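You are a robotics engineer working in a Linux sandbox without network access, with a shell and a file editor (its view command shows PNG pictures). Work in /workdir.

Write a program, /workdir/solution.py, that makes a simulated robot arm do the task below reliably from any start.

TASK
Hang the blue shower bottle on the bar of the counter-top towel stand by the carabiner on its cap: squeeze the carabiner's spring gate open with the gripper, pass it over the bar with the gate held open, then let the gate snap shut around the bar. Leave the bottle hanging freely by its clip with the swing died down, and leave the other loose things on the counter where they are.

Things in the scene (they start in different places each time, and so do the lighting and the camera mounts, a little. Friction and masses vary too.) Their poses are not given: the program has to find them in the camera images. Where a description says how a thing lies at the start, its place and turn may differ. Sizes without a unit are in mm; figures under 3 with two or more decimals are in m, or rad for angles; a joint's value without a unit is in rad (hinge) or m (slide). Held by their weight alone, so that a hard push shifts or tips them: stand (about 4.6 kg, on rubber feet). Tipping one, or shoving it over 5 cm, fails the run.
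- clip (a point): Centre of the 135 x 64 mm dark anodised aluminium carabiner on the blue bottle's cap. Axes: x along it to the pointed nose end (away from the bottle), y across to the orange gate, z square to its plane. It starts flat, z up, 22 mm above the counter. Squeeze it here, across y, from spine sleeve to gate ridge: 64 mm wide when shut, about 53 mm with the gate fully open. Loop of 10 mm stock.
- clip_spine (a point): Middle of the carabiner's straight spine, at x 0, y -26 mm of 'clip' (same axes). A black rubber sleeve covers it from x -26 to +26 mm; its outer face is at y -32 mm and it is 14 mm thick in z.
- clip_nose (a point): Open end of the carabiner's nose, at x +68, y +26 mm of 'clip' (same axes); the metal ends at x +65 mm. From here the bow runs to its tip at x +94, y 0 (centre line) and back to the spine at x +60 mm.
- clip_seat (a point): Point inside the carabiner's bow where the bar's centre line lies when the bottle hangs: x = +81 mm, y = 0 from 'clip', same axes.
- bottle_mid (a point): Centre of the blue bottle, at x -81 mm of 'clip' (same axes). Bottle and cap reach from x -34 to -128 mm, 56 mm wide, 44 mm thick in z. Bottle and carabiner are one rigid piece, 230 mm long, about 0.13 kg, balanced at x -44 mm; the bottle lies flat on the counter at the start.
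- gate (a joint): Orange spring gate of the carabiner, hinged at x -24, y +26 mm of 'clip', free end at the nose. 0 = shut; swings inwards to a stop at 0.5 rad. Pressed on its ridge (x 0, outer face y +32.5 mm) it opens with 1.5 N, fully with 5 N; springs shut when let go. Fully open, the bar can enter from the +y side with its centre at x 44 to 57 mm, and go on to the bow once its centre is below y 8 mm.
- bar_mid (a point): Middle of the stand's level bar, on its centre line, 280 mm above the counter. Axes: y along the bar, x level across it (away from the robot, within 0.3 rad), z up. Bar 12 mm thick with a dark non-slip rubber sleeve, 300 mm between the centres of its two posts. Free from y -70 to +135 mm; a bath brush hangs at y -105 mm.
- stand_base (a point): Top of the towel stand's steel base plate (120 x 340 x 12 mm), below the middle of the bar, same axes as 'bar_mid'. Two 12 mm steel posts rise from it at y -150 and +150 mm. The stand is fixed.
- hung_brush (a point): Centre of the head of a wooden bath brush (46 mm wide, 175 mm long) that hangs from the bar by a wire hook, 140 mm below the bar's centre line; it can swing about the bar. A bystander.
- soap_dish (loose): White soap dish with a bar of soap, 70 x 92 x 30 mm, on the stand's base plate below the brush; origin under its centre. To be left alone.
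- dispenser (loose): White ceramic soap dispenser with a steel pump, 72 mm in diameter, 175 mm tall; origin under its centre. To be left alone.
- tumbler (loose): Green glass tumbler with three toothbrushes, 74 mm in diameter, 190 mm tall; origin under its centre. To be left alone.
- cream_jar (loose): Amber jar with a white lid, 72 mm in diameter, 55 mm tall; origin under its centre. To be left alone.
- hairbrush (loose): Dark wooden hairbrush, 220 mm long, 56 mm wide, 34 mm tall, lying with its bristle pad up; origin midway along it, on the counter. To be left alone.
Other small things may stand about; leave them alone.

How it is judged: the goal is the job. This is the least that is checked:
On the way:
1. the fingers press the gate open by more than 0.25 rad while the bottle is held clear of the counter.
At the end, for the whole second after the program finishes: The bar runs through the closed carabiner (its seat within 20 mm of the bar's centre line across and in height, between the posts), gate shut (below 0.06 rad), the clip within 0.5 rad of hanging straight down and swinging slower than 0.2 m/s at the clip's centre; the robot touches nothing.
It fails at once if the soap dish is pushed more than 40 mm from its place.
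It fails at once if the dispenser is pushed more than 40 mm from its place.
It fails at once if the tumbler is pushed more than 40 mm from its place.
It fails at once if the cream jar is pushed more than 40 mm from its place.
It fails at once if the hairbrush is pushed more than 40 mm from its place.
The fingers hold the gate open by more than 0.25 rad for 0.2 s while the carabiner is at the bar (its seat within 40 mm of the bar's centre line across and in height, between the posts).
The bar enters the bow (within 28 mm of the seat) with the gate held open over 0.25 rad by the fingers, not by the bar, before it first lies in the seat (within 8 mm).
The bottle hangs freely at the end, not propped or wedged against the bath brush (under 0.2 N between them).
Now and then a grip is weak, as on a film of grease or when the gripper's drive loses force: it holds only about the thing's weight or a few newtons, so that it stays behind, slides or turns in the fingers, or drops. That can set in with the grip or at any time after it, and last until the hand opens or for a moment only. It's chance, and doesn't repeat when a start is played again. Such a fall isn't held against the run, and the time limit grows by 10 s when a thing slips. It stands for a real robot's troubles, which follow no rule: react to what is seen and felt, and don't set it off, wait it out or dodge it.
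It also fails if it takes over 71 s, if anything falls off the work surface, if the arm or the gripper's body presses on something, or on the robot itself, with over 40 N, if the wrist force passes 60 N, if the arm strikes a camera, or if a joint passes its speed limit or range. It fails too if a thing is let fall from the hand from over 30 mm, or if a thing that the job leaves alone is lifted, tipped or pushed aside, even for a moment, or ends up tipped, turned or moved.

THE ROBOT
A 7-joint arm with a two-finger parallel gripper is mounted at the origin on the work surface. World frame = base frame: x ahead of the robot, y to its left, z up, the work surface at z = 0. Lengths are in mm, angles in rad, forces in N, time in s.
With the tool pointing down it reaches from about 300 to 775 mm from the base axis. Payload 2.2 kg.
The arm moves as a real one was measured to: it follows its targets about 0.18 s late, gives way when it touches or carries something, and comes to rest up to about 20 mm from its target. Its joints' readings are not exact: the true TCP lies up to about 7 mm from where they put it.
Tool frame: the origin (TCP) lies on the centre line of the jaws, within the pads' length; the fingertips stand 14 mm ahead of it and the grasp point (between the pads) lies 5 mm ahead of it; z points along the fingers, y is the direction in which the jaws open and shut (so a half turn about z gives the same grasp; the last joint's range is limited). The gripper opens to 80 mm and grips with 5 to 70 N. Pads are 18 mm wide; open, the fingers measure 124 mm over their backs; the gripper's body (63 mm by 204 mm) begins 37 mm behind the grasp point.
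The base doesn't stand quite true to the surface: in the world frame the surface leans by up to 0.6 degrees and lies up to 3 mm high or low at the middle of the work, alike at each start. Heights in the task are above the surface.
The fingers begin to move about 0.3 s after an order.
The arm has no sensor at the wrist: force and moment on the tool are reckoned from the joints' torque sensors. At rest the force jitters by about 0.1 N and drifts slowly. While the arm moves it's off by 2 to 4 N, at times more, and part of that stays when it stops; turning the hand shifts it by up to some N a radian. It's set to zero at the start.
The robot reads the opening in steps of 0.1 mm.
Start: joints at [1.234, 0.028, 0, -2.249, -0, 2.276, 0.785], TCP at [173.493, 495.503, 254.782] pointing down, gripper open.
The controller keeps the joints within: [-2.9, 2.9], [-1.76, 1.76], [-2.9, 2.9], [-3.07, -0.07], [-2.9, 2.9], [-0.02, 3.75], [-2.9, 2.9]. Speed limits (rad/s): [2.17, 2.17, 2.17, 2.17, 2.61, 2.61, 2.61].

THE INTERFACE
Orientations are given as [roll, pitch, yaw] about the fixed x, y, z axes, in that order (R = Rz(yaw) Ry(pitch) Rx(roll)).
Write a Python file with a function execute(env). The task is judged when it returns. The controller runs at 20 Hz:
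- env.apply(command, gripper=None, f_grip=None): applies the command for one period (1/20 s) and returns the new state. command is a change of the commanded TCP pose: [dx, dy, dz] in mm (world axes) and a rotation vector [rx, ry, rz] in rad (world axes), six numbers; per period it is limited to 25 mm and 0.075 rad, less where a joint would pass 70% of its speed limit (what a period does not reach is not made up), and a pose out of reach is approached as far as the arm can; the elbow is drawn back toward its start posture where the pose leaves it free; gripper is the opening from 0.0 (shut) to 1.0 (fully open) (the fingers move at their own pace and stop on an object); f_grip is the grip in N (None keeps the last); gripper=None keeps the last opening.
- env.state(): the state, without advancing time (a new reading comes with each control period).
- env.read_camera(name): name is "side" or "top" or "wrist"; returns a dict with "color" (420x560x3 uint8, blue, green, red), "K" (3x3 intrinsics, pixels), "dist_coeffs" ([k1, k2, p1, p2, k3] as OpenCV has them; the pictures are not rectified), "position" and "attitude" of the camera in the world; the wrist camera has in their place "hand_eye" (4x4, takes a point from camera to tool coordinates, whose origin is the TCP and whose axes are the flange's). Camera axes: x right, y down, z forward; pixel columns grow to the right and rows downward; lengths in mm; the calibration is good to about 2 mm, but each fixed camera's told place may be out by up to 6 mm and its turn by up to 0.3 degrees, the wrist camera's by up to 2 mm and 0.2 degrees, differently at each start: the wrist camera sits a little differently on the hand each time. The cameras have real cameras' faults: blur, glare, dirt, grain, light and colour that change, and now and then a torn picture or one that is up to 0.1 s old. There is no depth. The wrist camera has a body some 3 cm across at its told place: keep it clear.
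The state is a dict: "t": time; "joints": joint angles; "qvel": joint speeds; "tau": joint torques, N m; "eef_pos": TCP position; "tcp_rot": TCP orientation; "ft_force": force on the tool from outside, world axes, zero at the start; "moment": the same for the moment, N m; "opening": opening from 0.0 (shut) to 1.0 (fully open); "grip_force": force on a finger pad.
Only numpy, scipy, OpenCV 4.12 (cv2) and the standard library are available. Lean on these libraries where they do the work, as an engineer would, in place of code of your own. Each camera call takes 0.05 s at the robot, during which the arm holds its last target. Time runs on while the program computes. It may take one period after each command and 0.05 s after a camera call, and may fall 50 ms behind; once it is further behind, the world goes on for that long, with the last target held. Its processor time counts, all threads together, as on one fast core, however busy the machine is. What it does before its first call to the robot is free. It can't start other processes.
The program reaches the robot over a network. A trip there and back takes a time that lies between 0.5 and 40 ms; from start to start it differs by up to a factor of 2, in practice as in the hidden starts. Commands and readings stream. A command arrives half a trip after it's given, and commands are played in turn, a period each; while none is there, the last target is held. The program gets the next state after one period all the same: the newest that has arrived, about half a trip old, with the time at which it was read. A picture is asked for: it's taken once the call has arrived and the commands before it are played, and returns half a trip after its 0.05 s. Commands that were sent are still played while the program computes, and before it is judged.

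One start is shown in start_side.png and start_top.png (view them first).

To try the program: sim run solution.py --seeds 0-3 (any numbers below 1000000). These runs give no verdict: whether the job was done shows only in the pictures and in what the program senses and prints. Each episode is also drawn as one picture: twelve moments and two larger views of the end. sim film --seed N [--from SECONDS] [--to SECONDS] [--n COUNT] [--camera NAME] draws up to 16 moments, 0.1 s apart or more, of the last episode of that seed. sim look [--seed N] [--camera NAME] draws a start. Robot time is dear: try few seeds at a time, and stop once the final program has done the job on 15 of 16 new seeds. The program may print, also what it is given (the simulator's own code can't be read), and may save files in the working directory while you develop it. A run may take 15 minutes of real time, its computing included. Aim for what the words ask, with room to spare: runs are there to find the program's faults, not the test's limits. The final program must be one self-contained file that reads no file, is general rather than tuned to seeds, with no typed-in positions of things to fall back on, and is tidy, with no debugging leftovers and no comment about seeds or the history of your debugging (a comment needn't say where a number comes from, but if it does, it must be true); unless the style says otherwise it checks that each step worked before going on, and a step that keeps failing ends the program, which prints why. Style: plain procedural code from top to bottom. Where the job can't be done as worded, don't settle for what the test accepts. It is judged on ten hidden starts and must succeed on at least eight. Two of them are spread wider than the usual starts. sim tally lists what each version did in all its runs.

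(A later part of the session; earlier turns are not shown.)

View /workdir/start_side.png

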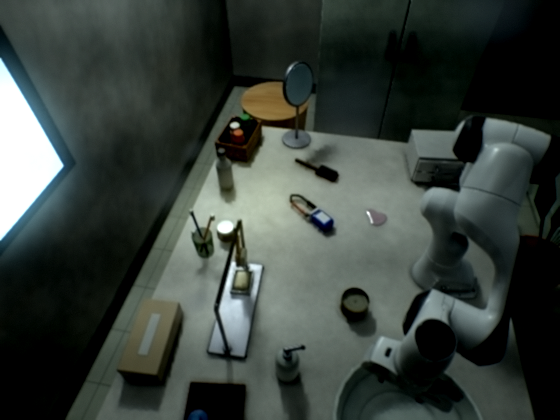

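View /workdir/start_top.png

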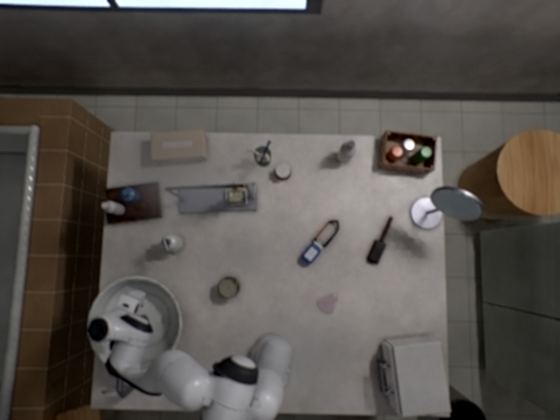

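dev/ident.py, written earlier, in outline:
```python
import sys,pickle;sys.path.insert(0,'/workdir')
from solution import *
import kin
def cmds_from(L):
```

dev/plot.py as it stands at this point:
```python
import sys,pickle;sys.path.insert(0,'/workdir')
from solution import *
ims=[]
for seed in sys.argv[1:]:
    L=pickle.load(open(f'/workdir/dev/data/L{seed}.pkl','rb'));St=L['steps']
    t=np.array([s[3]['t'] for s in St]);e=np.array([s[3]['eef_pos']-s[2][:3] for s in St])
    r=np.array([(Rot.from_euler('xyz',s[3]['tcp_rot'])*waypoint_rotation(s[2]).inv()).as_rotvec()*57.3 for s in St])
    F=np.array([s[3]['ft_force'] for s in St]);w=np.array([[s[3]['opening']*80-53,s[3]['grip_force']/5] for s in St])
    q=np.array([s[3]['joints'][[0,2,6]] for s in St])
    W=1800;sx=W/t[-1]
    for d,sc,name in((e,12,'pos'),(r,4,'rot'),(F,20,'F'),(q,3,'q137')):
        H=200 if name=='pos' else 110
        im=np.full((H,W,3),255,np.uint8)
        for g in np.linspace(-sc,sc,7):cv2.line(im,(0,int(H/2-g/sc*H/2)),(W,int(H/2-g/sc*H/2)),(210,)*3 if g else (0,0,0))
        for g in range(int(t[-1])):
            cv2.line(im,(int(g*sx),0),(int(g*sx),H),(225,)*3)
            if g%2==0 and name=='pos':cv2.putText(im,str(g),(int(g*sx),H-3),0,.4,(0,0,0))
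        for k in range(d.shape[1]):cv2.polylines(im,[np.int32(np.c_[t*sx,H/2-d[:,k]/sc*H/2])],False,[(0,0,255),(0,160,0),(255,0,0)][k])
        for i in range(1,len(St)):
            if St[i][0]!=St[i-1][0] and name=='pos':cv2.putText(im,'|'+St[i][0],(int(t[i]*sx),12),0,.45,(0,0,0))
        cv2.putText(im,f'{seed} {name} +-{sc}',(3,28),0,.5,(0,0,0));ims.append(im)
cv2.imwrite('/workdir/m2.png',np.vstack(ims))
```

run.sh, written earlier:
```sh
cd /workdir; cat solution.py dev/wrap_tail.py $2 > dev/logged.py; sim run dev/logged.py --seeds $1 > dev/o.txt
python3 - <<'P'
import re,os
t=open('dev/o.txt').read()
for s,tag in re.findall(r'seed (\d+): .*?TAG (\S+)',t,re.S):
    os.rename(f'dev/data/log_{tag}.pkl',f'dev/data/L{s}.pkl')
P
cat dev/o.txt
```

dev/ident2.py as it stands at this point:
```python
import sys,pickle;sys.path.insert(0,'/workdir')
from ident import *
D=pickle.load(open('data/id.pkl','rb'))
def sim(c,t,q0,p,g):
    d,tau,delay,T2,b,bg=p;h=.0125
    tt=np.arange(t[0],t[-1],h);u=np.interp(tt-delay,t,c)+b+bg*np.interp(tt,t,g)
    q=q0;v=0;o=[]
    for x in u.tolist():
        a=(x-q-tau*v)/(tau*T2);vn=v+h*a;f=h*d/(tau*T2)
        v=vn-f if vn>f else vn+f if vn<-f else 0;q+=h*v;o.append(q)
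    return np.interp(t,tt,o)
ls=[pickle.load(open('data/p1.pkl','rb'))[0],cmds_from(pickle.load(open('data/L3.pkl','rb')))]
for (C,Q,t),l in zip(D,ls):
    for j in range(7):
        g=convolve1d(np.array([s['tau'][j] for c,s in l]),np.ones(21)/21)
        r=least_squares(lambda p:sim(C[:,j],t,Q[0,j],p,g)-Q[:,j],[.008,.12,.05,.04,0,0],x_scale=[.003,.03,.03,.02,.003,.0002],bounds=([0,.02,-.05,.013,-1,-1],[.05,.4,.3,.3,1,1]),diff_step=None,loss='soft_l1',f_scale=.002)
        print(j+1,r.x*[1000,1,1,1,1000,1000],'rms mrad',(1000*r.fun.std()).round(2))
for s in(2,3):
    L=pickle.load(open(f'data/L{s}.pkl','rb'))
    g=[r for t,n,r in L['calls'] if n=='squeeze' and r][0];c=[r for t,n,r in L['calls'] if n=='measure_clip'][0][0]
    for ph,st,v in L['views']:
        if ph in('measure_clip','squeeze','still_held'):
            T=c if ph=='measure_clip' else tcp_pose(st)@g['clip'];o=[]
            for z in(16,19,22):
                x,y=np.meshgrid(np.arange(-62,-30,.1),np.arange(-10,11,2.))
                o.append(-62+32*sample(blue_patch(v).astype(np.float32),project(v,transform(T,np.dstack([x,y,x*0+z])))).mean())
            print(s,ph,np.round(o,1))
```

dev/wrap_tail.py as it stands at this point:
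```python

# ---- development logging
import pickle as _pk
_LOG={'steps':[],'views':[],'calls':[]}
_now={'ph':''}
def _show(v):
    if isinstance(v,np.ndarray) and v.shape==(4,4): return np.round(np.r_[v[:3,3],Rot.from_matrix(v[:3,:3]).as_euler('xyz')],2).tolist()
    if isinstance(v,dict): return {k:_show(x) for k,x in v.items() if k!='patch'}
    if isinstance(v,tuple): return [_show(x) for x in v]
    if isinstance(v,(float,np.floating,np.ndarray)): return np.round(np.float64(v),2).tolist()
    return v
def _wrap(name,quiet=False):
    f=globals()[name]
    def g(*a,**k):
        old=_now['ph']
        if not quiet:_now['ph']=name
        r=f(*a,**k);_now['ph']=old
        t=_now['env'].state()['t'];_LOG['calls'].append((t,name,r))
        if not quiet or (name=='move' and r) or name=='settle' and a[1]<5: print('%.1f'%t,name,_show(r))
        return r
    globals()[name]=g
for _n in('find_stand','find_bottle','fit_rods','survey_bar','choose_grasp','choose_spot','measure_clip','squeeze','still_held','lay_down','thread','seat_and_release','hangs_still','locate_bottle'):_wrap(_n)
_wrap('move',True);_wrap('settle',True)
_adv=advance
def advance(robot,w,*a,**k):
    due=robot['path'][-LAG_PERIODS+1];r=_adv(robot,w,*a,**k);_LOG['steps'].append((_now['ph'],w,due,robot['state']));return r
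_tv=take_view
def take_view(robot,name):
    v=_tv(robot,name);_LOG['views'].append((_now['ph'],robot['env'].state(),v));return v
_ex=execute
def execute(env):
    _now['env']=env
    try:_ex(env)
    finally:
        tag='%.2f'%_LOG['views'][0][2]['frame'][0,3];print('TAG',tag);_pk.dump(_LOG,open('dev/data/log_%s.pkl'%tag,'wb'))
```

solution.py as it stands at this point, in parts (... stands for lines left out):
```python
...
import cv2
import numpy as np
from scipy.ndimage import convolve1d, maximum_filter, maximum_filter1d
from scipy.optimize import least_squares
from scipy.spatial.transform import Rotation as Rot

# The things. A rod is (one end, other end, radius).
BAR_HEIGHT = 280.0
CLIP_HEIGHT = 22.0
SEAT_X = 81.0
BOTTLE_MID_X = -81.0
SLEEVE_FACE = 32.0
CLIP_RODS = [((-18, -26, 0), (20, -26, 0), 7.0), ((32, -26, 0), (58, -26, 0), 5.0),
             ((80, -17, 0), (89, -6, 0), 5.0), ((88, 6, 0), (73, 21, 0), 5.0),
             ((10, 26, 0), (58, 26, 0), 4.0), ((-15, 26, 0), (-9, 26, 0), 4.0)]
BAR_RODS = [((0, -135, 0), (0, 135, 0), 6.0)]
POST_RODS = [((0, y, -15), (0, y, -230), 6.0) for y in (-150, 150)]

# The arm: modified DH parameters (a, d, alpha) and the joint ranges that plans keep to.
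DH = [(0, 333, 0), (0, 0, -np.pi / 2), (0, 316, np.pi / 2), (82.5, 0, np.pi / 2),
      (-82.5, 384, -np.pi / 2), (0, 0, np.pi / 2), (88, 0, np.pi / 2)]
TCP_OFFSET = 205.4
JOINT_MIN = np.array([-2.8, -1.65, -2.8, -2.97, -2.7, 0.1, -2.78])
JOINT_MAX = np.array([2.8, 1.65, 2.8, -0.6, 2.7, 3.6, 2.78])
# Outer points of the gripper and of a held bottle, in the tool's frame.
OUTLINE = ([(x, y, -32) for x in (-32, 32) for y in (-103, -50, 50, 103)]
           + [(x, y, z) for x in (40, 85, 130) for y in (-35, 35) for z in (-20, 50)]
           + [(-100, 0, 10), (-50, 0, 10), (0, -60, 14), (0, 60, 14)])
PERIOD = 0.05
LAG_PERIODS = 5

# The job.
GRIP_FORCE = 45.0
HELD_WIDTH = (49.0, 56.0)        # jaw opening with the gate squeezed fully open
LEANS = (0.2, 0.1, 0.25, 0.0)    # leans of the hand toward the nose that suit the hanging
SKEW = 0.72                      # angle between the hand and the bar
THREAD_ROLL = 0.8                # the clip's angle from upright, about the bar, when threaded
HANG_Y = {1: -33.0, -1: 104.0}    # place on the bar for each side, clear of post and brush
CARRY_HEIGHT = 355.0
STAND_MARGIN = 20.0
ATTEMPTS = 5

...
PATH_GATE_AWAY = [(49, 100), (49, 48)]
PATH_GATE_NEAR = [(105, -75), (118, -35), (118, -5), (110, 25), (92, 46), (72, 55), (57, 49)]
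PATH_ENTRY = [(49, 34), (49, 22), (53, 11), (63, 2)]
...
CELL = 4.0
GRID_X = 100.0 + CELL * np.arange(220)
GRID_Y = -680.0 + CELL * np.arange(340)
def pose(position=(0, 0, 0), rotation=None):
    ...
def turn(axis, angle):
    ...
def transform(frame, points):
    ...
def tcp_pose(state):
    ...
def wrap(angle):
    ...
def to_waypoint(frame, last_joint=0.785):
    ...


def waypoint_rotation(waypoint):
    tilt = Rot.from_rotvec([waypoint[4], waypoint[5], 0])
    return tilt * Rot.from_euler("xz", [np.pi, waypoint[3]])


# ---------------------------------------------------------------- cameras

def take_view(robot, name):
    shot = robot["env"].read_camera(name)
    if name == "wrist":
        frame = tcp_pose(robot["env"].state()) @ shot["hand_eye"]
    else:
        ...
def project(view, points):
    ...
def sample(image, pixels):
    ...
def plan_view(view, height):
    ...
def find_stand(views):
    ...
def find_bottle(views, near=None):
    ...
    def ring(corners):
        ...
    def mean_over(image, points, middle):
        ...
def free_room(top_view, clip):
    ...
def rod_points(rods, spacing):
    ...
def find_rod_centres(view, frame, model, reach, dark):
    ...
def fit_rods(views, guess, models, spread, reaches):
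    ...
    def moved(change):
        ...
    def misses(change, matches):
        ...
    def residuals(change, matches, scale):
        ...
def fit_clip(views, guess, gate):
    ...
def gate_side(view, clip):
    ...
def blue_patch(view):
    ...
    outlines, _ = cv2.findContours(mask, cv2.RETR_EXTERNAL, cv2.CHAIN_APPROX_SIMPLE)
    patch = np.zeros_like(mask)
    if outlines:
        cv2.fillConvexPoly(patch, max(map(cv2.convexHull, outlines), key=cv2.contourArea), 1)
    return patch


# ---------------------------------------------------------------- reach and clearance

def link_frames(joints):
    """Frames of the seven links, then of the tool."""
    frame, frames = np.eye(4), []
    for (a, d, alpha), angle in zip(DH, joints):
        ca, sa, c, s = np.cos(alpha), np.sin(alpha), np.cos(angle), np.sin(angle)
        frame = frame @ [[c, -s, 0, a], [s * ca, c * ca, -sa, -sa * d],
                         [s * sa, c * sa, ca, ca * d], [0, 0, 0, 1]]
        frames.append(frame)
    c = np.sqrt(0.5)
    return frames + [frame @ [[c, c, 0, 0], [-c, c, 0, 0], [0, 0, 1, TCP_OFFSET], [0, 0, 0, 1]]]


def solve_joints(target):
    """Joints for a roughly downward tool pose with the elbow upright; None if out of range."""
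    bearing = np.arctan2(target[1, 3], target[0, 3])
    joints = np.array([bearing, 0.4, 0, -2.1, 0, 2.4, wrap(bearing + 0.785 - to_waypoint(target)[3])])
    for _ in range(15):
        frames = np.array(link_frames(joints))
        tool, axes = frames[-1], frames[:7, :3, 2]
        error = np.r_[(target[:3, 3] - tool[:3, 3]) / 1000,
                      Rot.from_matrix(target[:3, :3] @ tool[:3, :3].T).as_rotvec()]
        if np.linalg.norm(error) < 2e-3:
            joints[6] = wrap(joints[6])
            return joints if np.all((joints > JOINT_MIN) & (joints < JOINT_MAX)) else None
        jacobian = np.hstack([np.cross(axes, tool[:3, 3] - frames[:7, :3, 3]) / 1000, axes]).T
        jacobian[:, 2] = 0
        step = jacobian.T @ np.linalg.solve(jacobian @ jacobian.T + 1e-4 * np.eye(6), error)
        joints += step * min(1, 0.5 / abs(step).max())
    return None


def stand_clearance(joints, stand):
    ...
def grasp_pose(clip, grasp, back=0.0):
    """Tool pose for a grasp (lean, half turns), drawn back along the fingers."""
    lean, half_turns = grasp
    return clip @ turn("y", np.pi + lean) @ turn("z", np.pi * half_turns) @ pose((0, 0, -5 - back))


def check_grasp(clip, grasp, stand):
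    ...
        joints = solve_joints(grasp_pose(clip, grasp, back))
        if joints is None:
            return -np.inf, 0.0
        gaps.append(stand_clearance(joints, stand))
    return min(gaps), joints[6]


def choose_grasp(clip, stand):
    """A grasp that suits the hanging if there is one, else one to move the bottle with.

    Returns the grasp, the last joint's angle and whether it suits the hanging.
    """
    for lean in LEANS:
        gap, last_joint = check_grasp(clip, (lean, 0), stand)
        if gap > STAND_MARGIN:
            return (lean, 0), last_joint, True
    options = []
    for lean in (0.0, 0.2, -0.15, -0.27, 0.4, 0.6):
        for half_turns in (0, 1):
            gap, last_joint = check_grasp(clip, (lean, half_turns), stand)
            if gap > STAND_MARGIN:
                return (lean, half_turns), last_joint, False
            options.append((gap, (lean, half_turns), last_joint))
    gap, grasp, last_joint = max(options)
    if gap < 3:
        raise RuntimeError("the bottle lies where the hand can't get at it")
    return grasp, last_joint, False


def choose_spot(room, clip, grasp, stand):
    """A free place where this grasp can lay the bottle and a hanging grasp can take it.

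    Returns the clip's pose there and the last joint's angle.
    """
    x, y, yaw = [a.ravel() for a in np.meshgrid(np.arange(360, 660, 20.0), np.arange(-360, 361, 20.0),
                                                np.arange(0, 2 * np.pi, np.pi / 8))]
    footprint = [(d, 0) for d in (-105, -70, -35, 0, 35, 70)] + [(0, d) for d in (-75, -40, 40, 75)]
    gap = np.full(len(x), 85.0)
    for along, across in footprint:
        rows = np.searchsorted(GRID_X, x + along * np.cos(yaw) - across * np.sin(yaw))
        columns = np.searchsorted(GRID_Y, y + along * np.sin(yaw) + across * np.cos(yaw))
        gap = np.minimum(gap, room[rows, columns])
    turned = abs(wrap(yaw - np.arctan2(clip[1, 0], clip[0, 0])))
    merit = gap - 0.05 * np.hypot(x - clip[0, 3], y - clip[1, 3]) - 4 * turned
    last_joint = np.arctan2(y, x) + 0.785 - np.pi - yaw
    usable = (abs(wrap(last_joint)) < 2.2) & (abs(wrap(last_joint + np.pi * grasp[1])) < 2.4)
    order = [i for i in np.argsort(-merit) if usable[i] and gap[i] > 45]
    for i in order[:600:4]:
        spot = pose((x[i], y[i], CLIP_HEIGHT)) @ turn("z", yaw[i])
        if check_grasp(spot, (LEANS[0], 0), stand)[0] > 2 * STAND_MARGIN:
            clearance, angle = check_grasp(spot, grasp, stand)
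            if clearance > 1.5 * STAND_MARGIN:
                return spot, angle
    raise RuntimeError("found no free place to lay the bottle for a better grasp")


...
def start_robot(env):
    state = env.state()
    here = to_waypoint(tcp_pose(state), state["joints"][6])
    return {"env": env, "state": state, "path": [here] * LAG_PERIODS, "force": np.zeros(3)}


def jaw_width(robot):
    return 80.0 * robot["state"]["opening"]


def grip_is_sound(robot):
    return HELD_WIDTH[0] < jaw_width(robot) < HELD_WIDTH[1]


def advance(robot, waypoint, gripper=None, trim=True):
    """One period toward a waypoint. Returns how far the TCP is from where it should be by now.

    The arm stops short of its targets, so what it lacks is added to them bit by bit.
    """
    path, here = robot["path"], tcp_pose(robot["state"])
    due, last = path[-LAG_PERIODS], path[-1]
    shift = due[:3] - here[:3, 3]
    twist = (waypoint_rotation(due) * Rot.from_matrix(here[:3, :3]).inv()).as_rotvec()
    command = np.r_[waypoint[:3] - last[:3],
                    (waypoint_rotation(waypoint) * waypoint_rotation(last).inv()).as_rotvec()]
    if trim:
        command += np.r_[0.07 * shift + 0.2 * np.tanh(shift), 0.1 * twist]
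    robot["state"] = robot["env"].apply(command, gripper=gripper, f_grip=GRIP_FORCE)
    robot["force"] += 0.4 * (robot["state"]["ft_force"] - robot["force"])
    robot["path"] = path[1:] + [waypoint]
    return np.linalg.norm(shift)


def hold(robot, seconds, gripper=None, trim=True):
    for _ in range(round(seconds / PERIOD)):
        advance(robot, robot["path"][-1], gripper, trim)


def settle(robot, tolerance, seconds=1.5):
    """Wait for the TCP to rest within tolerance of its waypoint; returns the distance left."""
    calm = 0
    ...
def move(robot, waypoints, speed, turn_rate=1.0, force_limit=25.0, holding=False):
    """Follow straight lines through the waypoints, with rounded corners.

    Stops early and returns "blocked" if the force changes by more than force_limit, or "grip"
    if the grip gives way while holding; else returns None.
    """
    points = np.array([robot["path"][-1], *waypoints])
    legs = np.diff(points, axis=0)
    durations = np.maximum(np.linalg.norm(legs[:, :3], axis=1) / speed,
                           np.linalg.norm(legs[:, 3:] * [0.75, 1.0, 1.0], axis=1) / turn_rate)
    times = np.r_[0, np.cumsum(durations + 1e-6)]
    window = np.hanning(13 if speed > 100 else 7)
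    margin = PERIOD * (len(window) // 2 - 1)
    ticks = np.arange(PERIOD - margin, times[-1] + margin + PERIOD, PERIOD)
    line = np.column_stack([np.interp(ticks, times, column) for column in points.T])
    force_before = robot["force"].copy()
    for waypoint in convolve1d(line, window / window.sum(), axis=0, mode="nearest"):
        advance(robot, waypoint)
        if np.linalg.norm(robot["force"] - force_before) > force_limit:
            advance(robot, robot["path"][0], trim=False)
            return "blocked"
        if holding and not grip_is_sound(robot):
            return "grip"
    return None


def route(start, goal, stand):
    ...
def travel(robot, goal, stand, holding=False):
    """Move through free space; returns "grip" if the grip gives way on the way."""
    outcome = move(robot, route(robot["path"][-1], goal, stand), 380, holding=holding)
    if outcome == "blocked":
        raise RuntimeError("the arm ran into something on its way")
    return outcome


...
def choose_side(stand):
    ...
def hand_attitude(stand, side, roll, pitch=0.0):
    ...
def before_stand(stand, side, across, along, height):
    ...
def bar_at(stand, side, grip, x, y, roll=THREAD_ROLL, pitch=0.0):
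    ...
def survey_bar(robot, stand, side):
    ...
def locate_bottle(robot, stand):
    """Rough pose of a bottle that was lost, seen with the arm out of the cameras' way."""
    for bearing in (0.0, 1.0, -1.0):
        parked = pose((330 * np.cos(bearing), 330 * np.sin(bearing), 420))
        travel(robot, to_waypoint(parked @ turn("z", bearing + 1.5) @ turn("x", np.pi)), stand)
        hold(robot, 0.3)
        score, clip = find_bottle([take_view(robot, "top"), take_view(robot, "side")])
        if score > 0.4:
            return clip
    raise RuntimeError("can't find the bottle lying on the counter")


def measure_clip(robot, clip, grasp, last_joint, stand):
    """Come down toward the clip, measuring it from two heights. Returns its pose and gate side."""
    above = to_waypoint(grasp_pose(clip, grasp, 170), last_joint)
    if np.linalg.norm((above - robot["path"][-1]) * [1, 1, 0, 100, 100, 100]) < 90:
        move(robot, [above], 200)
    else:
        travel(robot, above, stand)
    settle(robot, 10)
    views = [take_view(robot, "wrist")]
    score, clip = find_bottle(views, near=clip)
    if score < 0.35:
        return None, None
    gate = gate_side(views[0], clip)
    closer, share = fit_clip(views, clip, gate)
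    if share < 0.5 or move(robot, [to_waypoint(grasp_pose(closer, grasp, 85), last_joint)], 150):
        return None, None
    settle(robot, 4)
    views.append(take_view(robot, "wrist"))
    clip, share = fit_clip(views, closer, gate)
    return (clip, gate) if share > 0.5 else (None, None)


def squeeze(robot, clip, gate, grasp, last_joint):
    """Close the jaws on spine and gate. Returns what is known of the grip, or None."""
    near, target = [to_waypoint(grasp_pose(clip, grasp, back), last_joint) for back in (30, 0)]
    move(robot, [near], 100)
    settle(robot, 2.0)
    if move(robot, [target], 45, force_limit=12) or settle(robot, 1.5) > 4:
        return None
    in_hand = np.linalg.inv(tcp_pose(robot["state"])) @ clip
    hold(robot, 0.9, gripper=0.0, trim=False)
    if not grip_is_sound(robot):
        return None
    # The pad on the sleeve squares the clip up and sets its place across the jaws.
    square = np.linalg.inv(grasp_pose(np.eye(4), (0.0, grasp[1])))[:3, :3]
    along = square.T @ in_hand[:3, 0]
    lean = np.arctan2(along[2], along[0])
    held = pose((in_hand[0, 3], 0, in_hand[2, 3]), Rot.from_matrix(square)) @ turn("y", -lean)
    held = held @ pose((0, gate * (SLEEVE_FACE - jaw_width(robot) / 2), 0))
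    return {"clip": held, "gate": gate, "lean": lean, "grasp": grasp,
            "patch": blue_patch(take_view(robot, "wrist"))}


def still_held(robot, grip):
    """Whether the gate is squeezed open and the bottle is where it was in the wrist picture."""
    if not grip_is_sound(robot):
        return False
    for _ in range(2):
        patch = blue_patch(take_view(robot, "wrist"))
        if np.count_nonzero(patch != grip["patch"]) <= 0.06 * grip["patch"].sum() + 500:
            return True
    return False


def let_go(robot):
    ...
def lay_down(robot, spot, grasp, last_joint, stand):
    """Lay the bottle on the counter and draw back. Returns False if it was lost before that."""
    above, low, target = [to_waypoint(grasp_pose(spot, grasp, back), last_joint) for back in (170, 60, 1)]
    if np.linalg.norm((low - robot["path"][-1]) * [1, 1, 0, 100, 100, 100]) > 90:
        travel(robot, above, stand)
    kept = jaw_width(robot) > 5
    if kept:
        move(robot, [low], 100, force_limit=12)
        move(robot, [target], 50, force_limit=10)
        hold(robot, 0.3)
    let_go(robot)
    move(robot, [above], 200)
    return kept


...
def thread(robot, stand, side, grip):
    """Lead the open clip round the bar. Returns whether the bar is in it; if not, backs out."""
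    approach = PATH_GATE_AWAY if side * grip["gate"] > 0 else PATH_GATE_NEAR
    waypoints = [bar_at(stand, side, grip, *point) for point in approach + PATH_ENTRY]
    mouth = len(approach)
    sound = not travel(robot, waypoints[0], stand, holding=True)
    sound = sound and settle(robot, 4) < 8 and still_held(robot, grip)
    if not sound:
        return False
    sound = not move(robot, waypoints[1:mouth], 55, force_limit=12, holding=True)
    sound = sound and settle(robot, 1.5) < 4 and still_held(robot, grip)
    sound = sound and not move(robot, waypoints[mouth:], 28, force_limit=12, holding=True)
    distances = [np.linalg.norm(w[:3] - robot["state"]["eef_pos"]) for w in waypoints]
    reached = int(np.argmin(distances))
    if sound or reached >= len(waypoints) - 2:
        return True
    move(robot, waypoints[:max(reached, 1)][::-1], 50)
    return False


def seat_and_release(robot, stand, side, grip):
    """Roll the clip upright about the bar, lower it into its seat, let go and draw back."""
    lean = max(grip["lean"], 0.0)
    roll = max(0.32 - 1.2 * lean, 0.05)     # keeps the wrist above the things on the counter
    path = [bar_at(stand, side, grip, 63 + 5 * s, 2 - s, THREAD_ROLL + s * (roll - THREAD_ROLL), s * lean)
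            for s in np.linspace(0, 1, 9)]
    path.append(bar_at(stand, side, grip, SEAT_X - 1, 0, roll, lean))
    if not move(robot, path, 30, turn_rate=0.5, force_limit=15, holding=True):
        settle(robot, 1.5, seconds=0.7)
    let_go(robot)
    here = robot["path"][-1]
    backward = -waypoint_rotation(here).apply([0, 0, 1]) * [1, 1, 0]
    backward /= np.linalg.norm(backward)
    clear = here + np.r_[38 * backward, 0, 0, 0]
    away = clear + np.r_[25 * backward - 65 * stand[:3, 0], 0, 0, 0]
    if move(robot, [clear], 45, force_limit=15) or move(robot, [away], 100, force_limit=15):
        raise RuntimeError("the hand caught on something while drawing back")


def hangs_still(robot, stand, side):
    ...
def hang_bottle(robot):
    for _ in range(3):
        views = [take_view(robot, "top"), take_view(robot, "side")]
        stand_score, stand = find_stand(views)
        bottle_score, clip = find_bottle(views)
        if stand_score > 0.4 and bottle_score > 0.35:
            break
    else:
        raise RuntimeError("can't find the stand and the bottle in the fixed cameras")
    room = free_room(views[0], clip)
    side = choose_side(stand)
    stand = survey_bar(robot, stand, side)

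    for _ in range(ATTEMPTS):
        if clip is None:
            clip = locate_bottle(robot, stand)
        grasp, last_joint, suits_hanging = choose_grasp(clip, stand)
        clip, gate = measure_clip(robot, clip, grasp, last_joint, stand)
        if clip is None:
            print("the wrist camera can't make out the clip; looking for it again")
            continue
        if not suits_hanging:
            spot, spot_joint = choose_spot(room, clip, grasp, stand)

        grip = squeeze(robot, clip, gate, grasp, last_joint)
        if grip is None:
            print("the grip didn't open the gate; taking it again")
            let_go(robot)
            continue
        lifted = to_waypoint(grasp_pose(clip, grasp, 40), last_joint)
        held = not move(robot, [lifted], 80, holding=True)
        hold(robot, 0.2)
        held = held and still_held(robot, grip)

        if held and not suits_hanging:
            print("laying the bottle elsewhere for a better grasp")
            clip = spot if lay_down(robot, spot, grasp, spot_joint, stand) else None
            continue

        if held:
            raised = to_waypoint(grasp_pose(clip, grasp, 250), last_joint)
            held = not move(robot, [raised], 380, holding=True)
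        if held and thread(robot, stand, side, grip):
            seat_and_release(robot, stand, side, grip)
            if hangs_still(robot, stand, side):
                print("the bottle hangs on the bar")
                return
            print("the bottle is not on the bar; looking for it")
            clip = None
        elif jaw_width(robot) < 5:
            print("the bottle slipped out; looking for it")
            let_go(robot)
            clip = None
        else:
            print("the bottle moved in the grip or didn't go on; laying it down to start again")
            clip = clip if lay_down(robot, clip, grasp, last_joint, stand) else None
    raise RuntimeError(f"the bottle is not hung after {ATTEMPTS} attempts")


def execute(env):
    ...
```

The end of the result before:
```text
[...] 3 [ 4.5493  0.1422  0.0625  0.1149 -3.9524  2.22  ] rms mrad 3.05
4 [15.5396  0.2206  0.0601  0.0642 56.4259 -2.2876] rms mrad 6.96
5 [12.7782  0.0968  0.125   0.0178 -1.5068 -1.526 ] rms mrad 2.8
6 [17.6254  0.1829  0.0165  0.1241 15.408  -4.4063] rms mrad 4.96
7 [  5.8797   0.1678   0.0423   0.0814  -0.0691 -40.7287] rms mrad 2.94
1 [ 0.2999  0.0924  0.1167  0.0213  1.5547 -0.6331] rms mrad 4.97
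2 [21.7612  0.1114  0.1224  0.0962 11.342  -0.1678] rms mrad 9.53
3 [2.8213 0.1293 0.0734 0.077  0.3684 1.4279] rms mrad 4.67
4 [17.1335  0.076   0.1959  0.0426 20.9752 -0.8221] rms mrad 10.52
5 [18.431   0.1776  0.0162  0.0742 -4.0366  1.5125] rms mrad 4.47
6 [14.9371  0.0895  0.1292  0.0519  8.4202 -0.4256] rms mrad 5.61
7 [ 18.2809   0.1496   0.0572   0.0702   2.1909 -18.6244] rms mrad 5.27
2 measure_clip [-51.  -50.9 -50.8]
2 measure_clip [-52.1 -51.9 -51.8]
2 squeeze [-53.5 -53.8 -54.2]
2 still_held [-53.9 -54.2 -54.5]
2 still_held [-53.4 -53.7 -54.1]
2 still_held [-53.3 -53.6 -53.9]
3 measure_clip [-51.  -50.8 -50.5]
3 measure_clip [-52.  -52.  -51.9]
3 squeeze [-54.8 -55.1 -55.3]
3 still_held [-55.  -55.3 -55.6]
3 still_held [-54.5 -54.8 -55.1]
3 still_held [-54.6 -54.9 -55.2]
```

```bash
cd /workdir/dev; cat > ident3.py <<'E'
from ident import *
D=pickle.load(open('data/id.pkl','rb'))
Kq=np.diag([40,30,50,25,35,25,10.]);Kx=np.diag([750,750,750,15,15,15.]);Dq=np.diag([4,6,5,5,3,2,1.]);Dx=np.diag([37,37,37,2,2,2.])
rows=[]
for C,Q,t in D:
    J=np.array([kin.jac(kin.frames(q)) for q in Q]);JT=J.transpose(0,2,1)
    Cd=np.column_stack([np.interp(t-.13,t,c) for c in C.T]);v=np.gradient(Q,t,axis=0);a=np.gradient(v,t,axis=0)
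    e=np.einsum('nij,nj->ni',np.linalg.pinv(J)@J,Cd-Q)
    tau=np.einsum('nij,nj->ni',Kq+JT@Kx@J,e)-np.einsum('nij,nj->ni',Dq+JT@Dx@J,v)
    ok=(abs(a).max(1)<.6)&(np.linalg.norm(np.einsum('nij,nj->ni',J,v)[:,:3],axis=1)<.12)
    r=[]
    for j in range(7):
        im=np.full((260,260,3),255,np.uint8);cv2.line(im,(130,0),(130,260),(0,0,0))
        for g in range(-3,4):cv2.line(im,(0,130+40*g),(260,130+40*g),(180,)*3 if g else (0,0,0))
        for x,b in zip(v[ok,j],tau[ok,j]):cv2.circle(im,(int(130+np.arcsinh(x/.005)*22),int(130-b*40)),1,(200,0,0),-1)
        r.append(im)
        print(j+1,np.median(tau[ok&(v[:,j]>.004),j]).round(2),np.median(tau[ok&(v[:,j]<-.004),j]).round(2))
    rows.append(np.hstack(r))
cv2.imwrite('../m2.png',np.vstack(rows))
E
python3 ident3.py
```

View /workdir/m2.png

```text
1 -0.16 -1.05
2 -1.7 nan
3 -1.8 0.09
4 3.25 0.36
5 -0.03 -0.49
6 0.33 0.23
7 0.41 -0.43
1 -1.03 -0.47
2 -2.91 -4.86
3 -0.83 0.12
4 4.66 0.58
5 0.82 0.12
6 0.42 -0.58
7 0.22 -0.55
numpy/_core/fromnumeric.py:3860: RuntimeWarning: Mean of empty slice.
  return _methods._mean(a, axis=axis, dtype=dtype,
numpy/_core/_methods.py:144: RuntimeWarning: invalid value encountered in scalar divide
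  ret = ret.dtype.type(ret / rcount)
```

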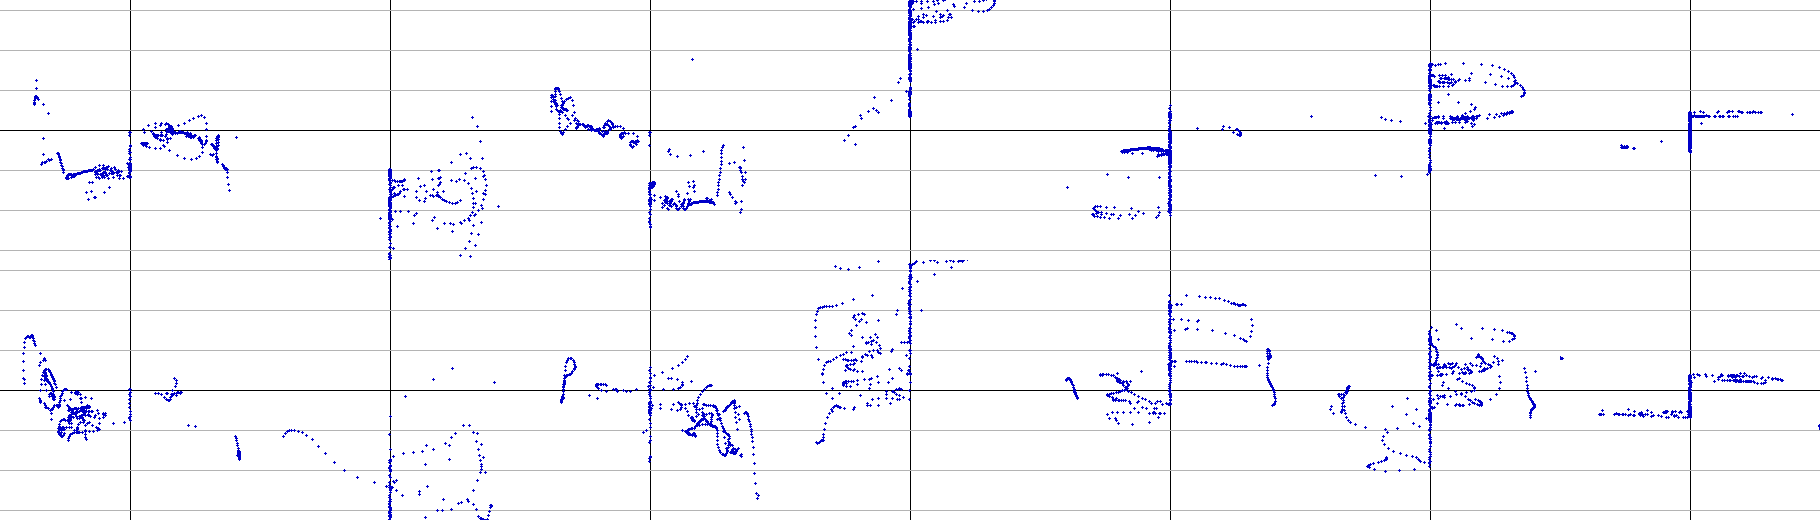

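```bash
cd /workdir; python3 - <<'E'
s=open('solution.py').read()
def rep(a,b):
    global s
    assert a in s,a
    s=s.replace(a,b)
a=s.index('def advance');b=s.index('def hold')
s=s[:a]+'''def advance(robot, waypoint, gripper=None, trim=True):
    """One period toward a waypoint. Returns how far the TCP is from where it should be by now.

    Friction makes each joint stop short, so the target leads by that much in the direction in
    which the joint has to go; what the arm still lacks is added to the target bit by bit.
    """
    path, here = robot["path"], tcp_pose(robot["state"])
    error = difference(np.mean(path[:3], axis=0), here[:3, 3], Rot.from_matrix(here[:3, :3]))
    step = difference(waypoint, path[-1][:3], waypoint_rotation(path[-1]))
    jacobian = tool_jacobian(np.array(link_frames(robot["state"]["joints"])))
    wanted = np.linalg.pinv(jacobian) @ ((step * TUNE[0] + error * trim) / METRE)
    lead = METRE * (jacobian @ (TUNE[1] * JOINT_SLACK * np.tanh(wanted / JOINT_SLACK / TUNE[2])))
    change = 0.5 * (lead - robot["lead"])
    robot["lead"] += change
    command = step + change + trim * TUNE[3] * np.clip(error, -TRIM_LIMIT, TRIM_LIMIT)
    robot["state"] = robot["env"].apply(command, gripper=gripper, f_grip=GRIP_FORCE)
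    robot["force"] += 0.4 * (robot["state"]["ft_force"] - robot["force"])
    robot["path"] = path[1:] + [waypoint]
    return np.linalg.norm(error[:3])


'''+s[b:]
rep('''# ---------------------------------------------------------------- cameras''','''def difference(waypoint, position, rotation):
    """Shift and rotation vector that lead from a position and rotation to a waypoint."""
    return np.r_[waypoint[:3] - position, (waypoint_rotation(waypoint) * rotation.inv()).as_rotvec()]


# ---------------------------------------------------------------- cameras''')
rep('''def solve_joints''','''def tool_jacobian(frames):
    """In metres and rad."""
    axes = frames[:7, :3, 2]
    return np.hstack([np.cross(axes, frames[7, :3, 3] - frames[:7, :3, 3]) / 1000, axes]).T


def solve_joints''')
rep("tool, axes = frames[-1], frames[:7, :3, 2]","tool = frames[-1]")
rep("jacobian = np.hstack([np.cross(axes, tool[:3, 3] - frames[:7, :3, 3]) / 1000, axes]).T","jacobian = tool_jacobian(frames)")
rep('''"force": np.zeros(3)}''','''"force": np.zeros(3),
            "lead": np.zeros(6)}''')
rep('''LAG_PERIODS = 5
''','''LAG_PERIODS = 6
METRE = np.array([1000, 1000, 1000, 1, 1, 1])
JOINT_SLACK = np.array([0.005, 0.016, 0.005, 0.015, 0.015, 0.014, 0.017])
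TRIM_LIMIT = np.array([5, 5, 5, 0.03, 0.03, 0.03])
TUNE = [15, 0.7, 0.7, 0.07]
''')
open('solution.py','w').write(s)
E
cat > dev/ctl_tail.py <<'E'
def hang_bottle(robot):
    take_view(robot,'top')
    st=pose((480,-200,430));side=-1
    grip={'clip':pose((1,6.7,5),Rot.from_euler('xyz',[3.14,.2,3.14])),'gate':1}
    W=[bar_at(st,side,grip,*p) for p in PATH_GATE_NEAR+PATH_ENTRY];m=len(PATH_GATE_NEAR)
    move(robot,[np.r_[200,480,400,robot['path'][-1][3:]]],300);travel(robot,W[0],st)
    for T in ([15,0.4,.7,.07],[15,.7,.7,.07],[15,1.,.7,.07],[25,.8,.4,.07],[15,.8,.7,.12]):
        TUNE[:]=T;_now['ph']=str(T)
        move(robot,W[:1],150);hold(robot,1)
        move(robot,W[1:m],55);hold(robot,1);move(robot,W[m:],28);hold(robot,1)
E
bash dev/run.sh 16 dev/ctl_tail.py; python3 dev/plot.py 16
```

View /workdir/m2.png

```text
seed 16: ran (48.83 s)
  peaks (forces smoothed over 0.04 s; joint_speed as a share of its limit): {'wrist_N': 2.18, 'joint_speed': 0.49}
  printed:
    TAG 417.50
seed 16 drawn, picture: /workdir/pics/film_34_16.png
1 run
```

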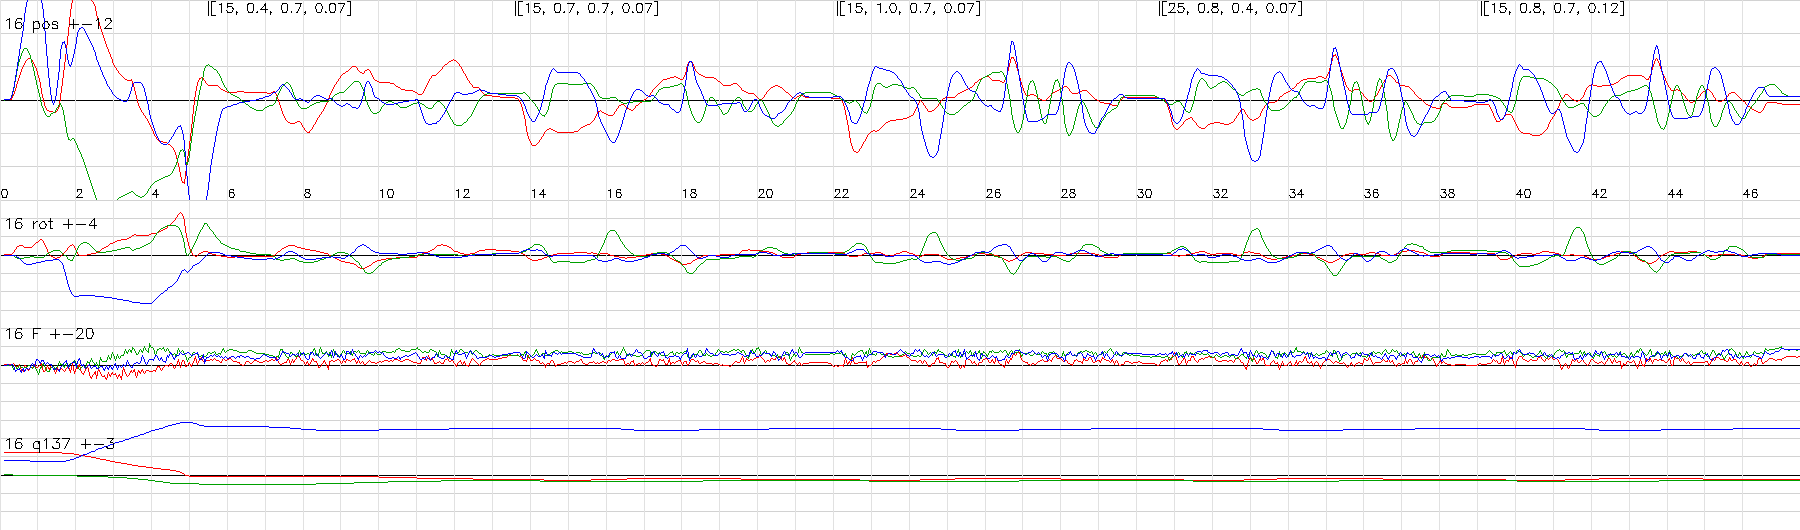

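```bash
cd /workdir; python3 - <<'E'
s=open('solution.py').read()
def rep(a,b):
    global s
    assert a in s,a
    s=s.replace(a,b)
rep('''JOINT_SLACK = np.array([0.005, 0.016, 0.005, 0.015, 0.015, 0.014, 0.017])
TRIM_LIMIT = np.array([5, 5, 5, 0.03, 0.03, 0.03])
TUNE = [15, 0.7, 0.7, 0.07]
''','''FRICTION_LEAD = np.array([0.0025, 0.009, 0.0025, 0.0085, 0.008, 0.008, 0.009])
TRIM_GAIN = 0.07
''')
rep("step * TUNE[0] + error * trim","15 * step + trim * error")
rep("(TUNE[1] * JOINT_SLACK * np.tanh(wanted / JOINT_SLACK / TUNE[2]))","(FRICTION_LEAD * np.tanh(0.8 * wanted / FRICTION_LEAD))")
rep("trim * TUNE[3] * np.clip(error, -TRIM_LIMIT, TRIM_LIMIT)","trim * TRIM_GAIN * error")
rep('''            advance(robot, robot["path"][0], trim=False)
''','''            for earlier in robot["path"][-2::-1]:
                advance(robot, earlier, trim=False)
''')
rep("HELD_WIDTH = (49.0, 56.0)  ","HELD_WIDTH = (47.0, 55.0)  ")
rep("GRIP_FORCE = 45.0\n","GRIP_FORCE = 40.0\nGRASP_X = -3.0                   # the gate's ridge rolls to the middle of the pad as it opens\n")
rep("SLEEVE_FACE = 32.0\n","SLEEVE_FACE = 31.0\nSHOULDER_X = -52.0               # where the blue of the bottle ends at the cap\n")
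rep('''    return clip @ turn("y", np.pi + lean) @ turn("z", np.pi * half_turns) @ pose((0, 0, -5 - back))''',
'''    return (clip @ pose((GRASP_X, 0, 0)) @ turn("y", np.pi + lean) @ turn("z", np.pi * half_turns)
            @ pose((0, 0, -5 - back)))''')
rep('''# ---------------------------------------------------------------- reach and''','''def bottle_offset(view, patch, clip):
    """How the clip is shifted and turned in its plane from the given pose, going by the blue
    patch's end and sides. Returns x, y and the turn."""
    x, y = np.meshgrid(np.arange(-78, -38, 0.25), np.arange(-45, 45.1, 0.25), indexing="ij")
    points = transform(clip, np.dstack([x, y, np.full_like(x, 16)]))
    inside = sample(patch.astype(np.float32), project(view, points)) + 1e-9
    middle, body = abs(y[0]) < 16, x[:, 0] < -64
    slope, end = np.polyfit(y[0, middle], x[0, 0] + 0.25 * inside[:, middle].sum(0), 1)
    centre = (inside * y)[body].sum() / inside[body].sum()
    return end - SHOULDER_X, centre + slope * x[body].mean(), -slope


# ---------------------------------------------------------------- reach and''')
a=s.index('    # The pad on the sleeve squares');b=s.index('def still_held')
s=s[:a]+'''    # The pad on the sleeve squares the clip up and sets its place across the jaws.
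    square = np.linalg.inv(grasp_pose(np.eye(4), (0.0, grasp[1])))[:3, :3]
    along = square.T @ in_hand[:3, 0]
    lean = np.arctan2(along[2], along[0])
    held = pose((in_hand[0, 3], 0, in_hand[2, 3]), Rot.from_matrix(square)) @ turn("y", -lean)
    held = held @ pose((0, gate * (SLEEVE_FACE - jaw_width(robot) / 2), 0))
    view = take_view(robot, "wrist")
    patch = blue_patch(view)
    if grasp in HANGING_GRASPS:
        x, y, yaw = bottle_offset(view, patch, tcp_pose(robot["state"]) @ held)
        print("DBG", x, y, yaw)
        if abs(x) > 10:
            return None
        held = held @ pose((x, np.clip(y, -2, 2), 0)) @ turn("z", np.clip(yaw, -0.03, 0.03))
    return {"clip": held, "gate": gate, "lean": lean, "patch": patch}


'''+s[b:]
rep("LEANS = (0.2, 0.1, 0.25, 0.0)    # leans of the hand toward the nose that suit the hanging\n",
"""# A grasp is (lean of the hand toward the nose, half turns that put the camera over the nose).
HANGING_GRASPS = [(0.2, 0), (0.25, 0), (0.1, 0), (0.0, 0)]
MOVING_GRASPS = [(lean, turns) for lean in (0.0, 0.2, -0.15, -0.27, 0.4, 0.6) for turns in (0, 1)]
""")
a=s.index('def choose_grasp');b=s.index('def choose_spot')
s=s[:a]+'''def choose_grasp(clip, stand):
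    """A hanging grasp if one is in reach, else one to move the bottle with; and its last joint."""
    options = []
    for grasp in HANGING_GRASPS + MOVING_GRASPS:
        gap, last_joint = check_grasp(clip, grasp, stand)
        if gap > STAND_MARGIN:
            return grasp, last_joint
        options.append((gap, grasp, last_joint))
    gap, grasp, last_joint = max(options)
    if gap < 3:
        raise RuntimeError("the bottle lies where the hand can't get at it")
    return grasp, last_joint


'''+s[b:]
rep("(LEANS[0], 0)","HANGING_GRASPS[0]")
rep("grasp, last_joint, suits_hanging = choose_grasp(clip, stand)\n","grasp, last_joint = choose_grasp(clip, stand)\n        suits_hanging = grasp in HANGING_GRASPS\n")
rep("SEAT_X - 1, 0, roll","SEAT_X - 6, 0, roll")
rep("settle(robot, 1.5, seconds=0.7)","hold(robot, 0.3)")
rep("stand), 380, holding","stand), 340, holding")
rep("    settle(robot, 4)\n    views","    settle(robot, 8)\n    views")
rep("settle(robot, 2.0)","settle(robot, 2.5)")
rep("or settle(robot, 1.5) > 4:","or settle(robot, 1.8) > 4:")
rep("settle(robot, 4) < 8","settle(robot, 5) < 8")
rep("settle(robot, 1.5) < 4","settle(robot, 2.0) < 4")
open('solution.py','w').write(s)
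E
sed -i "s/due=robot\['path'\]\[-LAG_PERIODS+1\]/due=robot['path'][-4]/" dev/wrap_tail.py
cd dev; python3 - <<'E'
import sys,pickle;sys.path.insert(0,'/workdir')
from solution import *
for s in(2,3):
    L=pickle.load(open(f'data/L{s}.pkl','rb'))
    g=[r for t,n,r in L['calls'] if n=='squeeze' and r][0];c=[r for t,n,r in L['calls'] if n=='measure_clip'][0][0]
    for ph,st,v in L['views']:
        if ph in('measure_clip','squeeze','still_held'):
            T=c if ph=='measure_clip' else tcp_pose(st)@g['clip'];p=blue_patch(v)
            print(s,ph,np.round(bottle_offset(v,p,T),3),np.count_nonzero(p!=g['patch'])/g['patch'].sum())
E
cd ..; bash dev/run.sh 6,7,8,11
```

```text
2 measure_clip [ 1.04  -1.115 -0.016] 0.7510144033410057
2 measure_clip [ 0.018  0.853 -0.004] 0.642336805637947
2 squeeze [-1.456 -0.703 -0.012] 0.0
2 still_held [-1.788  0.075 -0.002] 0.010867759770305864
2 still_held [-1.335 -2.225 -0.028] 0.019410103694563748
2 still_held [-1.188 -3.167 -0.036] 0.030301592197992548
3 measure_clip [ 1.109  0.642 -0.011] 0.7798398667098625
3 measure_clip [ 0.002  0.12  -0.02 ] 0.6296801962327023
3 squeeze [-2.704 -0.14   0.02 ] 0.0
3 still_held [-2.965 -0.037  0.02 ] 0.01268107557735919
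3 still_held [-2.531  0.461  0.023] 0.022654695237654465
3 still_held [-2.609  0.038  0.017] 0.019183597908085343
seed 6: ran (50.96 s, 1.62 s of it while the program computed)
  peaks (forces smoothed over 0.04 s; joint_speed as a share of its limit): {'wrist_N': 2.51, 'joint_speed': 0.49}
  printed:
    0.4 find_stand [0.93, [466.38, -163.28, 280.0, 0.0, 0.0, 0.09]]
    0.5 find_bottle [0.79, [580.5, 230.15, 22.0, 0.0, 0.0, 1.05]]
    9.8 fit_rods [[459.89, -172.46, 280.65, -0.0, 0.01, 0.09], [[0.92, 1.0, 1.0], [1.0, 0.89, 0.93]]]
    9.8 survey_bar [459.89, -172.46, 280.65, -0.0, 0.01, 0.09]
    9.8 choose_grasp [[0.0, 1], 0.11]
    15.6 find_bottle [0.67, [584.5, 222.15, 22.0, 0.0, 0.0, 1.05]]
    15.6 fit_rods [[590.76, 232.36, 31.97, -0.0, 0.0, 1.03], 0.98]
    17.4 fit_rods [[588.59, 232.56, 33.37, 0.0, 0.0, 1.02], [[0.27, 0.85]]]
    17.4 measure_clip [None, None]
    the wrist camera can't make out the clip; looking for it again
    20.3 find_bottle [0.74, [584.5, 230.15, 22.0, 0.0, 0.0, 1.05]]
    20.3 locate_bottle [584.5, 230.15, 22.0, 0.0, 0.0, 1.05]
    20.3 choose_grasp [[0.0, 1], 0.11]
    23.6 find_bottle [0.65, [584.5, 222.15, 22.0, 0.0, 0.0, 1.05]]
    23.6 fit_rods [[591.1, 231.9, 32.17, 0.0, 0.0, 1.03], 0.98]
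    25.5 fit_rods [[588.52, 232.42, 32.71, 0.0, 0.01, 1.02], [[0.18, 0.91]]]
    25.5 measure_clip [None, None]
    the wrist camera can't make out the clip; looking for it again
    28.4 find_bottle [0.76, [584.5, 230.15, 22.0, 0.0, 0.0, 1.05]]
    28.4 locate_bottle [584.5, 230.15, 22.0, 0.0, 0.0, 1.05]
    28.4 choose_grasp [[0.0, 1], 0.11]
    31.6 find_bottle [0.65, [584.5, 222.15, 22.0, 0.0, 0.0, 1.05]]
    31.7 fit_rods [[590.77, 232.1, 31.89, 0.0, 0.0, 1.03], 0.98]
    33.6 fit_rods [[588.66, 232.52, 32.96, 0.0, 0.01, 1.02], [[0.25, 0.87]]]
    33.6 measure_clip [None, None]
    the wrist camera can't make out the clip; looking for it again
    36.4 find_bottle [0.75, [584.5, 230.15, 22.0, 0.0, 0.0, 1.05]]
    36.4 locate_bottle [584.5, 230.15, 22.0, 0.0, 0.0, 1.05]
    36.4 choose_grasp [[0.0, 1], 0.11]
    39.8 find_bottle [0.66, [584.5, 222.15, 22.0, 0.0, 0.0, 1.05]]
    39.8 fit_rods [[591.08, 232.08, 31.9, -0.0, 0.0, 1.03], 0.98]
    41.6 fit_rods [[588.48, 232.39, 32.69, 0.0, 0.01, 1.02], [[0.22, 0.87]]]
    41.6 measure_clip [None, None]
    the wrist camera can't make out the clip; looking for it again
    44.5 find_bottle [0.75, [584.5, 230.15, 22.0, 0.0, 0.0, 1.05]]
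    44.5 locate_bottle [584.5, 230.15, 22.0, 0.0, 0.0, 1.05]
    44.5 choose_grasp [[0.0, 1], 0.11]
    47.8 find_bottle [0.65, [584.5, 222.15, 22.0, 0.0, 0.0, 1.05]]
    47.8 fit_rods [[590.71, 232.23, 31.85, -0.0, 0.0, 1.03], 0.98]
    49.6 fit_rods [[588.64, 232.65, 32.68, 0.0, 0.0, 1.02], [[0.25, 0.85]]]
    49.6 measure_clip [None, None]
    the wrist camera can't make out the clip; looking for it again
    stopped: the bottle is not hung after 5 attempts
    TAG 443.66
seed 7: ran (44.04 s, 0.53 s of it while the program computed)
  peaks (forces smoothed over 0.04 s; joint_speed as a share of its limit): {'wrist_N': 6.43, 'joint_speed': 0.5}
  printed:
    0.3 find_stand [1.03, [459.58, -71.31, 280.0, 0.0, 0.0, -0.06]]
    0.4 find_bottle [0.76, [620.26, 142.69, 22.0, 0.0, 0.0, -0.65]]
    9.1 fit_rods [[455.36, -76.36, 280.43, -0.0, 0.0, -0.08], [[0.78, 0.97, 1.0], [0.3, 0.81, 0.7]]]
    9.1 survey_bar [455.36, -76.36, 280.43, -0.0, 0.0, -0.08]
    9.1 choose_grasp [[0.2, 0], -1.66]
    15.8 find_bottle [0.9, [628.26, 134.69, 22.0, 0.0, 0.0, -0.65]]
    15.8 fit_rods [[629.69, 134.31, 30.1, 0.0, -0.0, -0.62], 0.98]
    17.3 fit_rods [[629.54, 135.13, 30.16, 0.0, 0.01, -0.62], [[1.0, 0.93]]]
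    17.3 measure_clip [[629.54, 135.13, 30.16, 0.0, 0.01, -0.62], 1]
    19.6 settle 2.15
    20.9 settle 1.58
    DBG -1.253066175565948 -1.5478225496764084 -0.045698934697372164
    21.9 squeeze {'clip': [-0.25, 3.81, 5.15, -3.14, 0.2, -3.11], 'gate': 1, 'lean': 0.2}
    23.0 still_held True
    30.1 still_held True
    34.1 settle 1.79
    34.2 still_held True
    36.0 thread True
    40.9 seat_and_release None
    42.7 hangs_still True
    the bottle hangs on the bar
    TAG 403.27
seed 8: ran (38.12 s, 0.61 s of it while the program computed)
  peaks (forces smoothed over 0.04 s; joint_speed as a share of its limit): {'wrist_N': 3.26, 'joint_speed': 0.51}
  printed:
    0.4 find_stand [0.96, [452.75, 345.24, 280.0, 0.0, 0.0, 0.27]]
    0.5 find_bottle [0.64, [526.69, -147.74, 22.0, 0.0, 0.0, 2.23]]
    7.2 fit_rods [[460.58, 350.36, 293.86, 0.01, -0.01, 0.28], [[0.98, 1.0, 1.0], [0.92, 0.85, 0.89]]]
    7.2 survey_bar [460.58, 350.36, 293.86, 0.01, -0.01, 0.28]
    7.2 choose_grasp [[0.2, 0], 1.95]
    12.8 find_bottle [0.75, [530.69, -143.74, 22.0, 0.0, 0.0, 2.23]]
    12.8 fit_rods [[528.81, -144.87, 29.41, 0.0, 0.0, 2.27], 1.0]
    14.6 fit_rods [[528.77, -143.41, 29.24, 0.0, 0.01, 2.28], [[0.95, 0.98]]]
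    14.6 measure_clip [[528.77, -143.41, 29.24, 0.0, 0.01, 2.28], 1]
    16.8 settle 2.92
    18.4 settle 0.49
    DBG 2.9304333784448673 0.526191560177232 0.011126363415999228
    19.4 squeeze {'clip': [-5.52, 5.29, 4.2, 3.14, 0.2, 3.13], 'gate': 1, 'lean': 0.2}
    20.4 still_held True
    26.6 still_held True
    28.4 settle 0.94
    28.5 still_held True
    30.2 thread True
    35.3 seat_and_release None
    36.7 hangs_still True
    the bottle hangs on the bar
    TAG 438.50
seed 11: ran (57.99 s, 0.65 s of it while the program computed)
  peaks (forces smoothed over 0.04 s; joint_speed as a share of its limit): {'wrist_N': 6.6, 'joint_speed': 0.55}
  printed:
    0.3 find_stand [0.66, [474.57, 288.37, 280.0, 0.0, 0.0, -0.18]]
    0.5 find_bottle [0.56, [486.15, -219.5, 22.0, 0.0, 0.0, 0.52]]
    7.1 fit_rods [[487.55, 290.05, 293.47, 0.02, -0.0, -0.18], [[0.96, 1.0, 1.0], [1.0, 0.96, 0.85]]]
    7.1 survey_bar [487.55, 290.05, 293.47, 0.02, -0.0, -0.18]
    7.1 choose_grasp [[0.0, 1], -0.17]
    11.6 find_bottle [0.76, [482.15, -235.5, 22.0, 0.0, 0.0, 0.52]]
    11.6 fit_rods [[489.82, -229.35, 27.06, -0.0, -0.0, 0.57], 0.95]
    13.4 fit_rods [[488.92, -228.43, 27.84, 0.0, -0.0, 0.56], [[0.93, 0.85]]]
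    13.4 measure_clip [[488.92, -228.43, 27.84, 0.0, -0.0, 0.56], 1]
    13.4 choose_spot [[480.0, -200.0, 22.0, 0.0, 0.0, 1.57], -1.19]
    14.7 settle 2.22
    16.2 settle 0.52
    17.2 squeeze {'clip': [3.44, -4.02, 5.19, 3.14, 0.0, 0.0], 'gate': 1, 'lean': 0.0}
    18.2 still_held True
    laying the bottle elsewhere for a better grasp
    25.9 lay_down True
    25.9 choose_grasp [[0.2, 0], 2.54]
    31.0 find_bottle [0.8, [480.0, -204.0, 22.0, 0.0, 0.0, 1.57]]
    31.0 fit_rods [[481.02, -200.01, 27.79, 0.0, 0.0, 1.56], 1.0]
    32.9 fit_rods [[481.19, -199.32, 28.08, 0.01, -0.0, 1.56], [[0.95, 0.98]]]
    32.9 measure_clip [[481.19, -199.32, 28.08, 0.01, -0.0, 1.56], 1]
    35.1 settle 2.69
    36.8 settle 1.78
    DBG 3.6545563945620145 1.380737527341228 0.015060253164765548
    37.8 squeeze {'clip': [-6.29, 6.37, 5.01, 3.14, 0.2, 3.13], 'gate': 1, 'lean': 0.2}
    38.8 still_held True
    45.6 still_held True
    48.0 settle 1.33
    48.1 still_held True
    49.8 thread True
    54.9 seat_and_release None
    56.7 hangs_still True
    the bottle hangs on the bar
    TAG 413.60
seed 6 drawn, picture: /workdir/pics/film_38_6.png
seed 7 drawn, picture: /workdir/pics/film_38_7.png
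seed 8 drawn, picture: /workdir/pics/film_38_8.png
seed 11 drawn, picture: /workdir/pics/film_38_11.png
4 run
```

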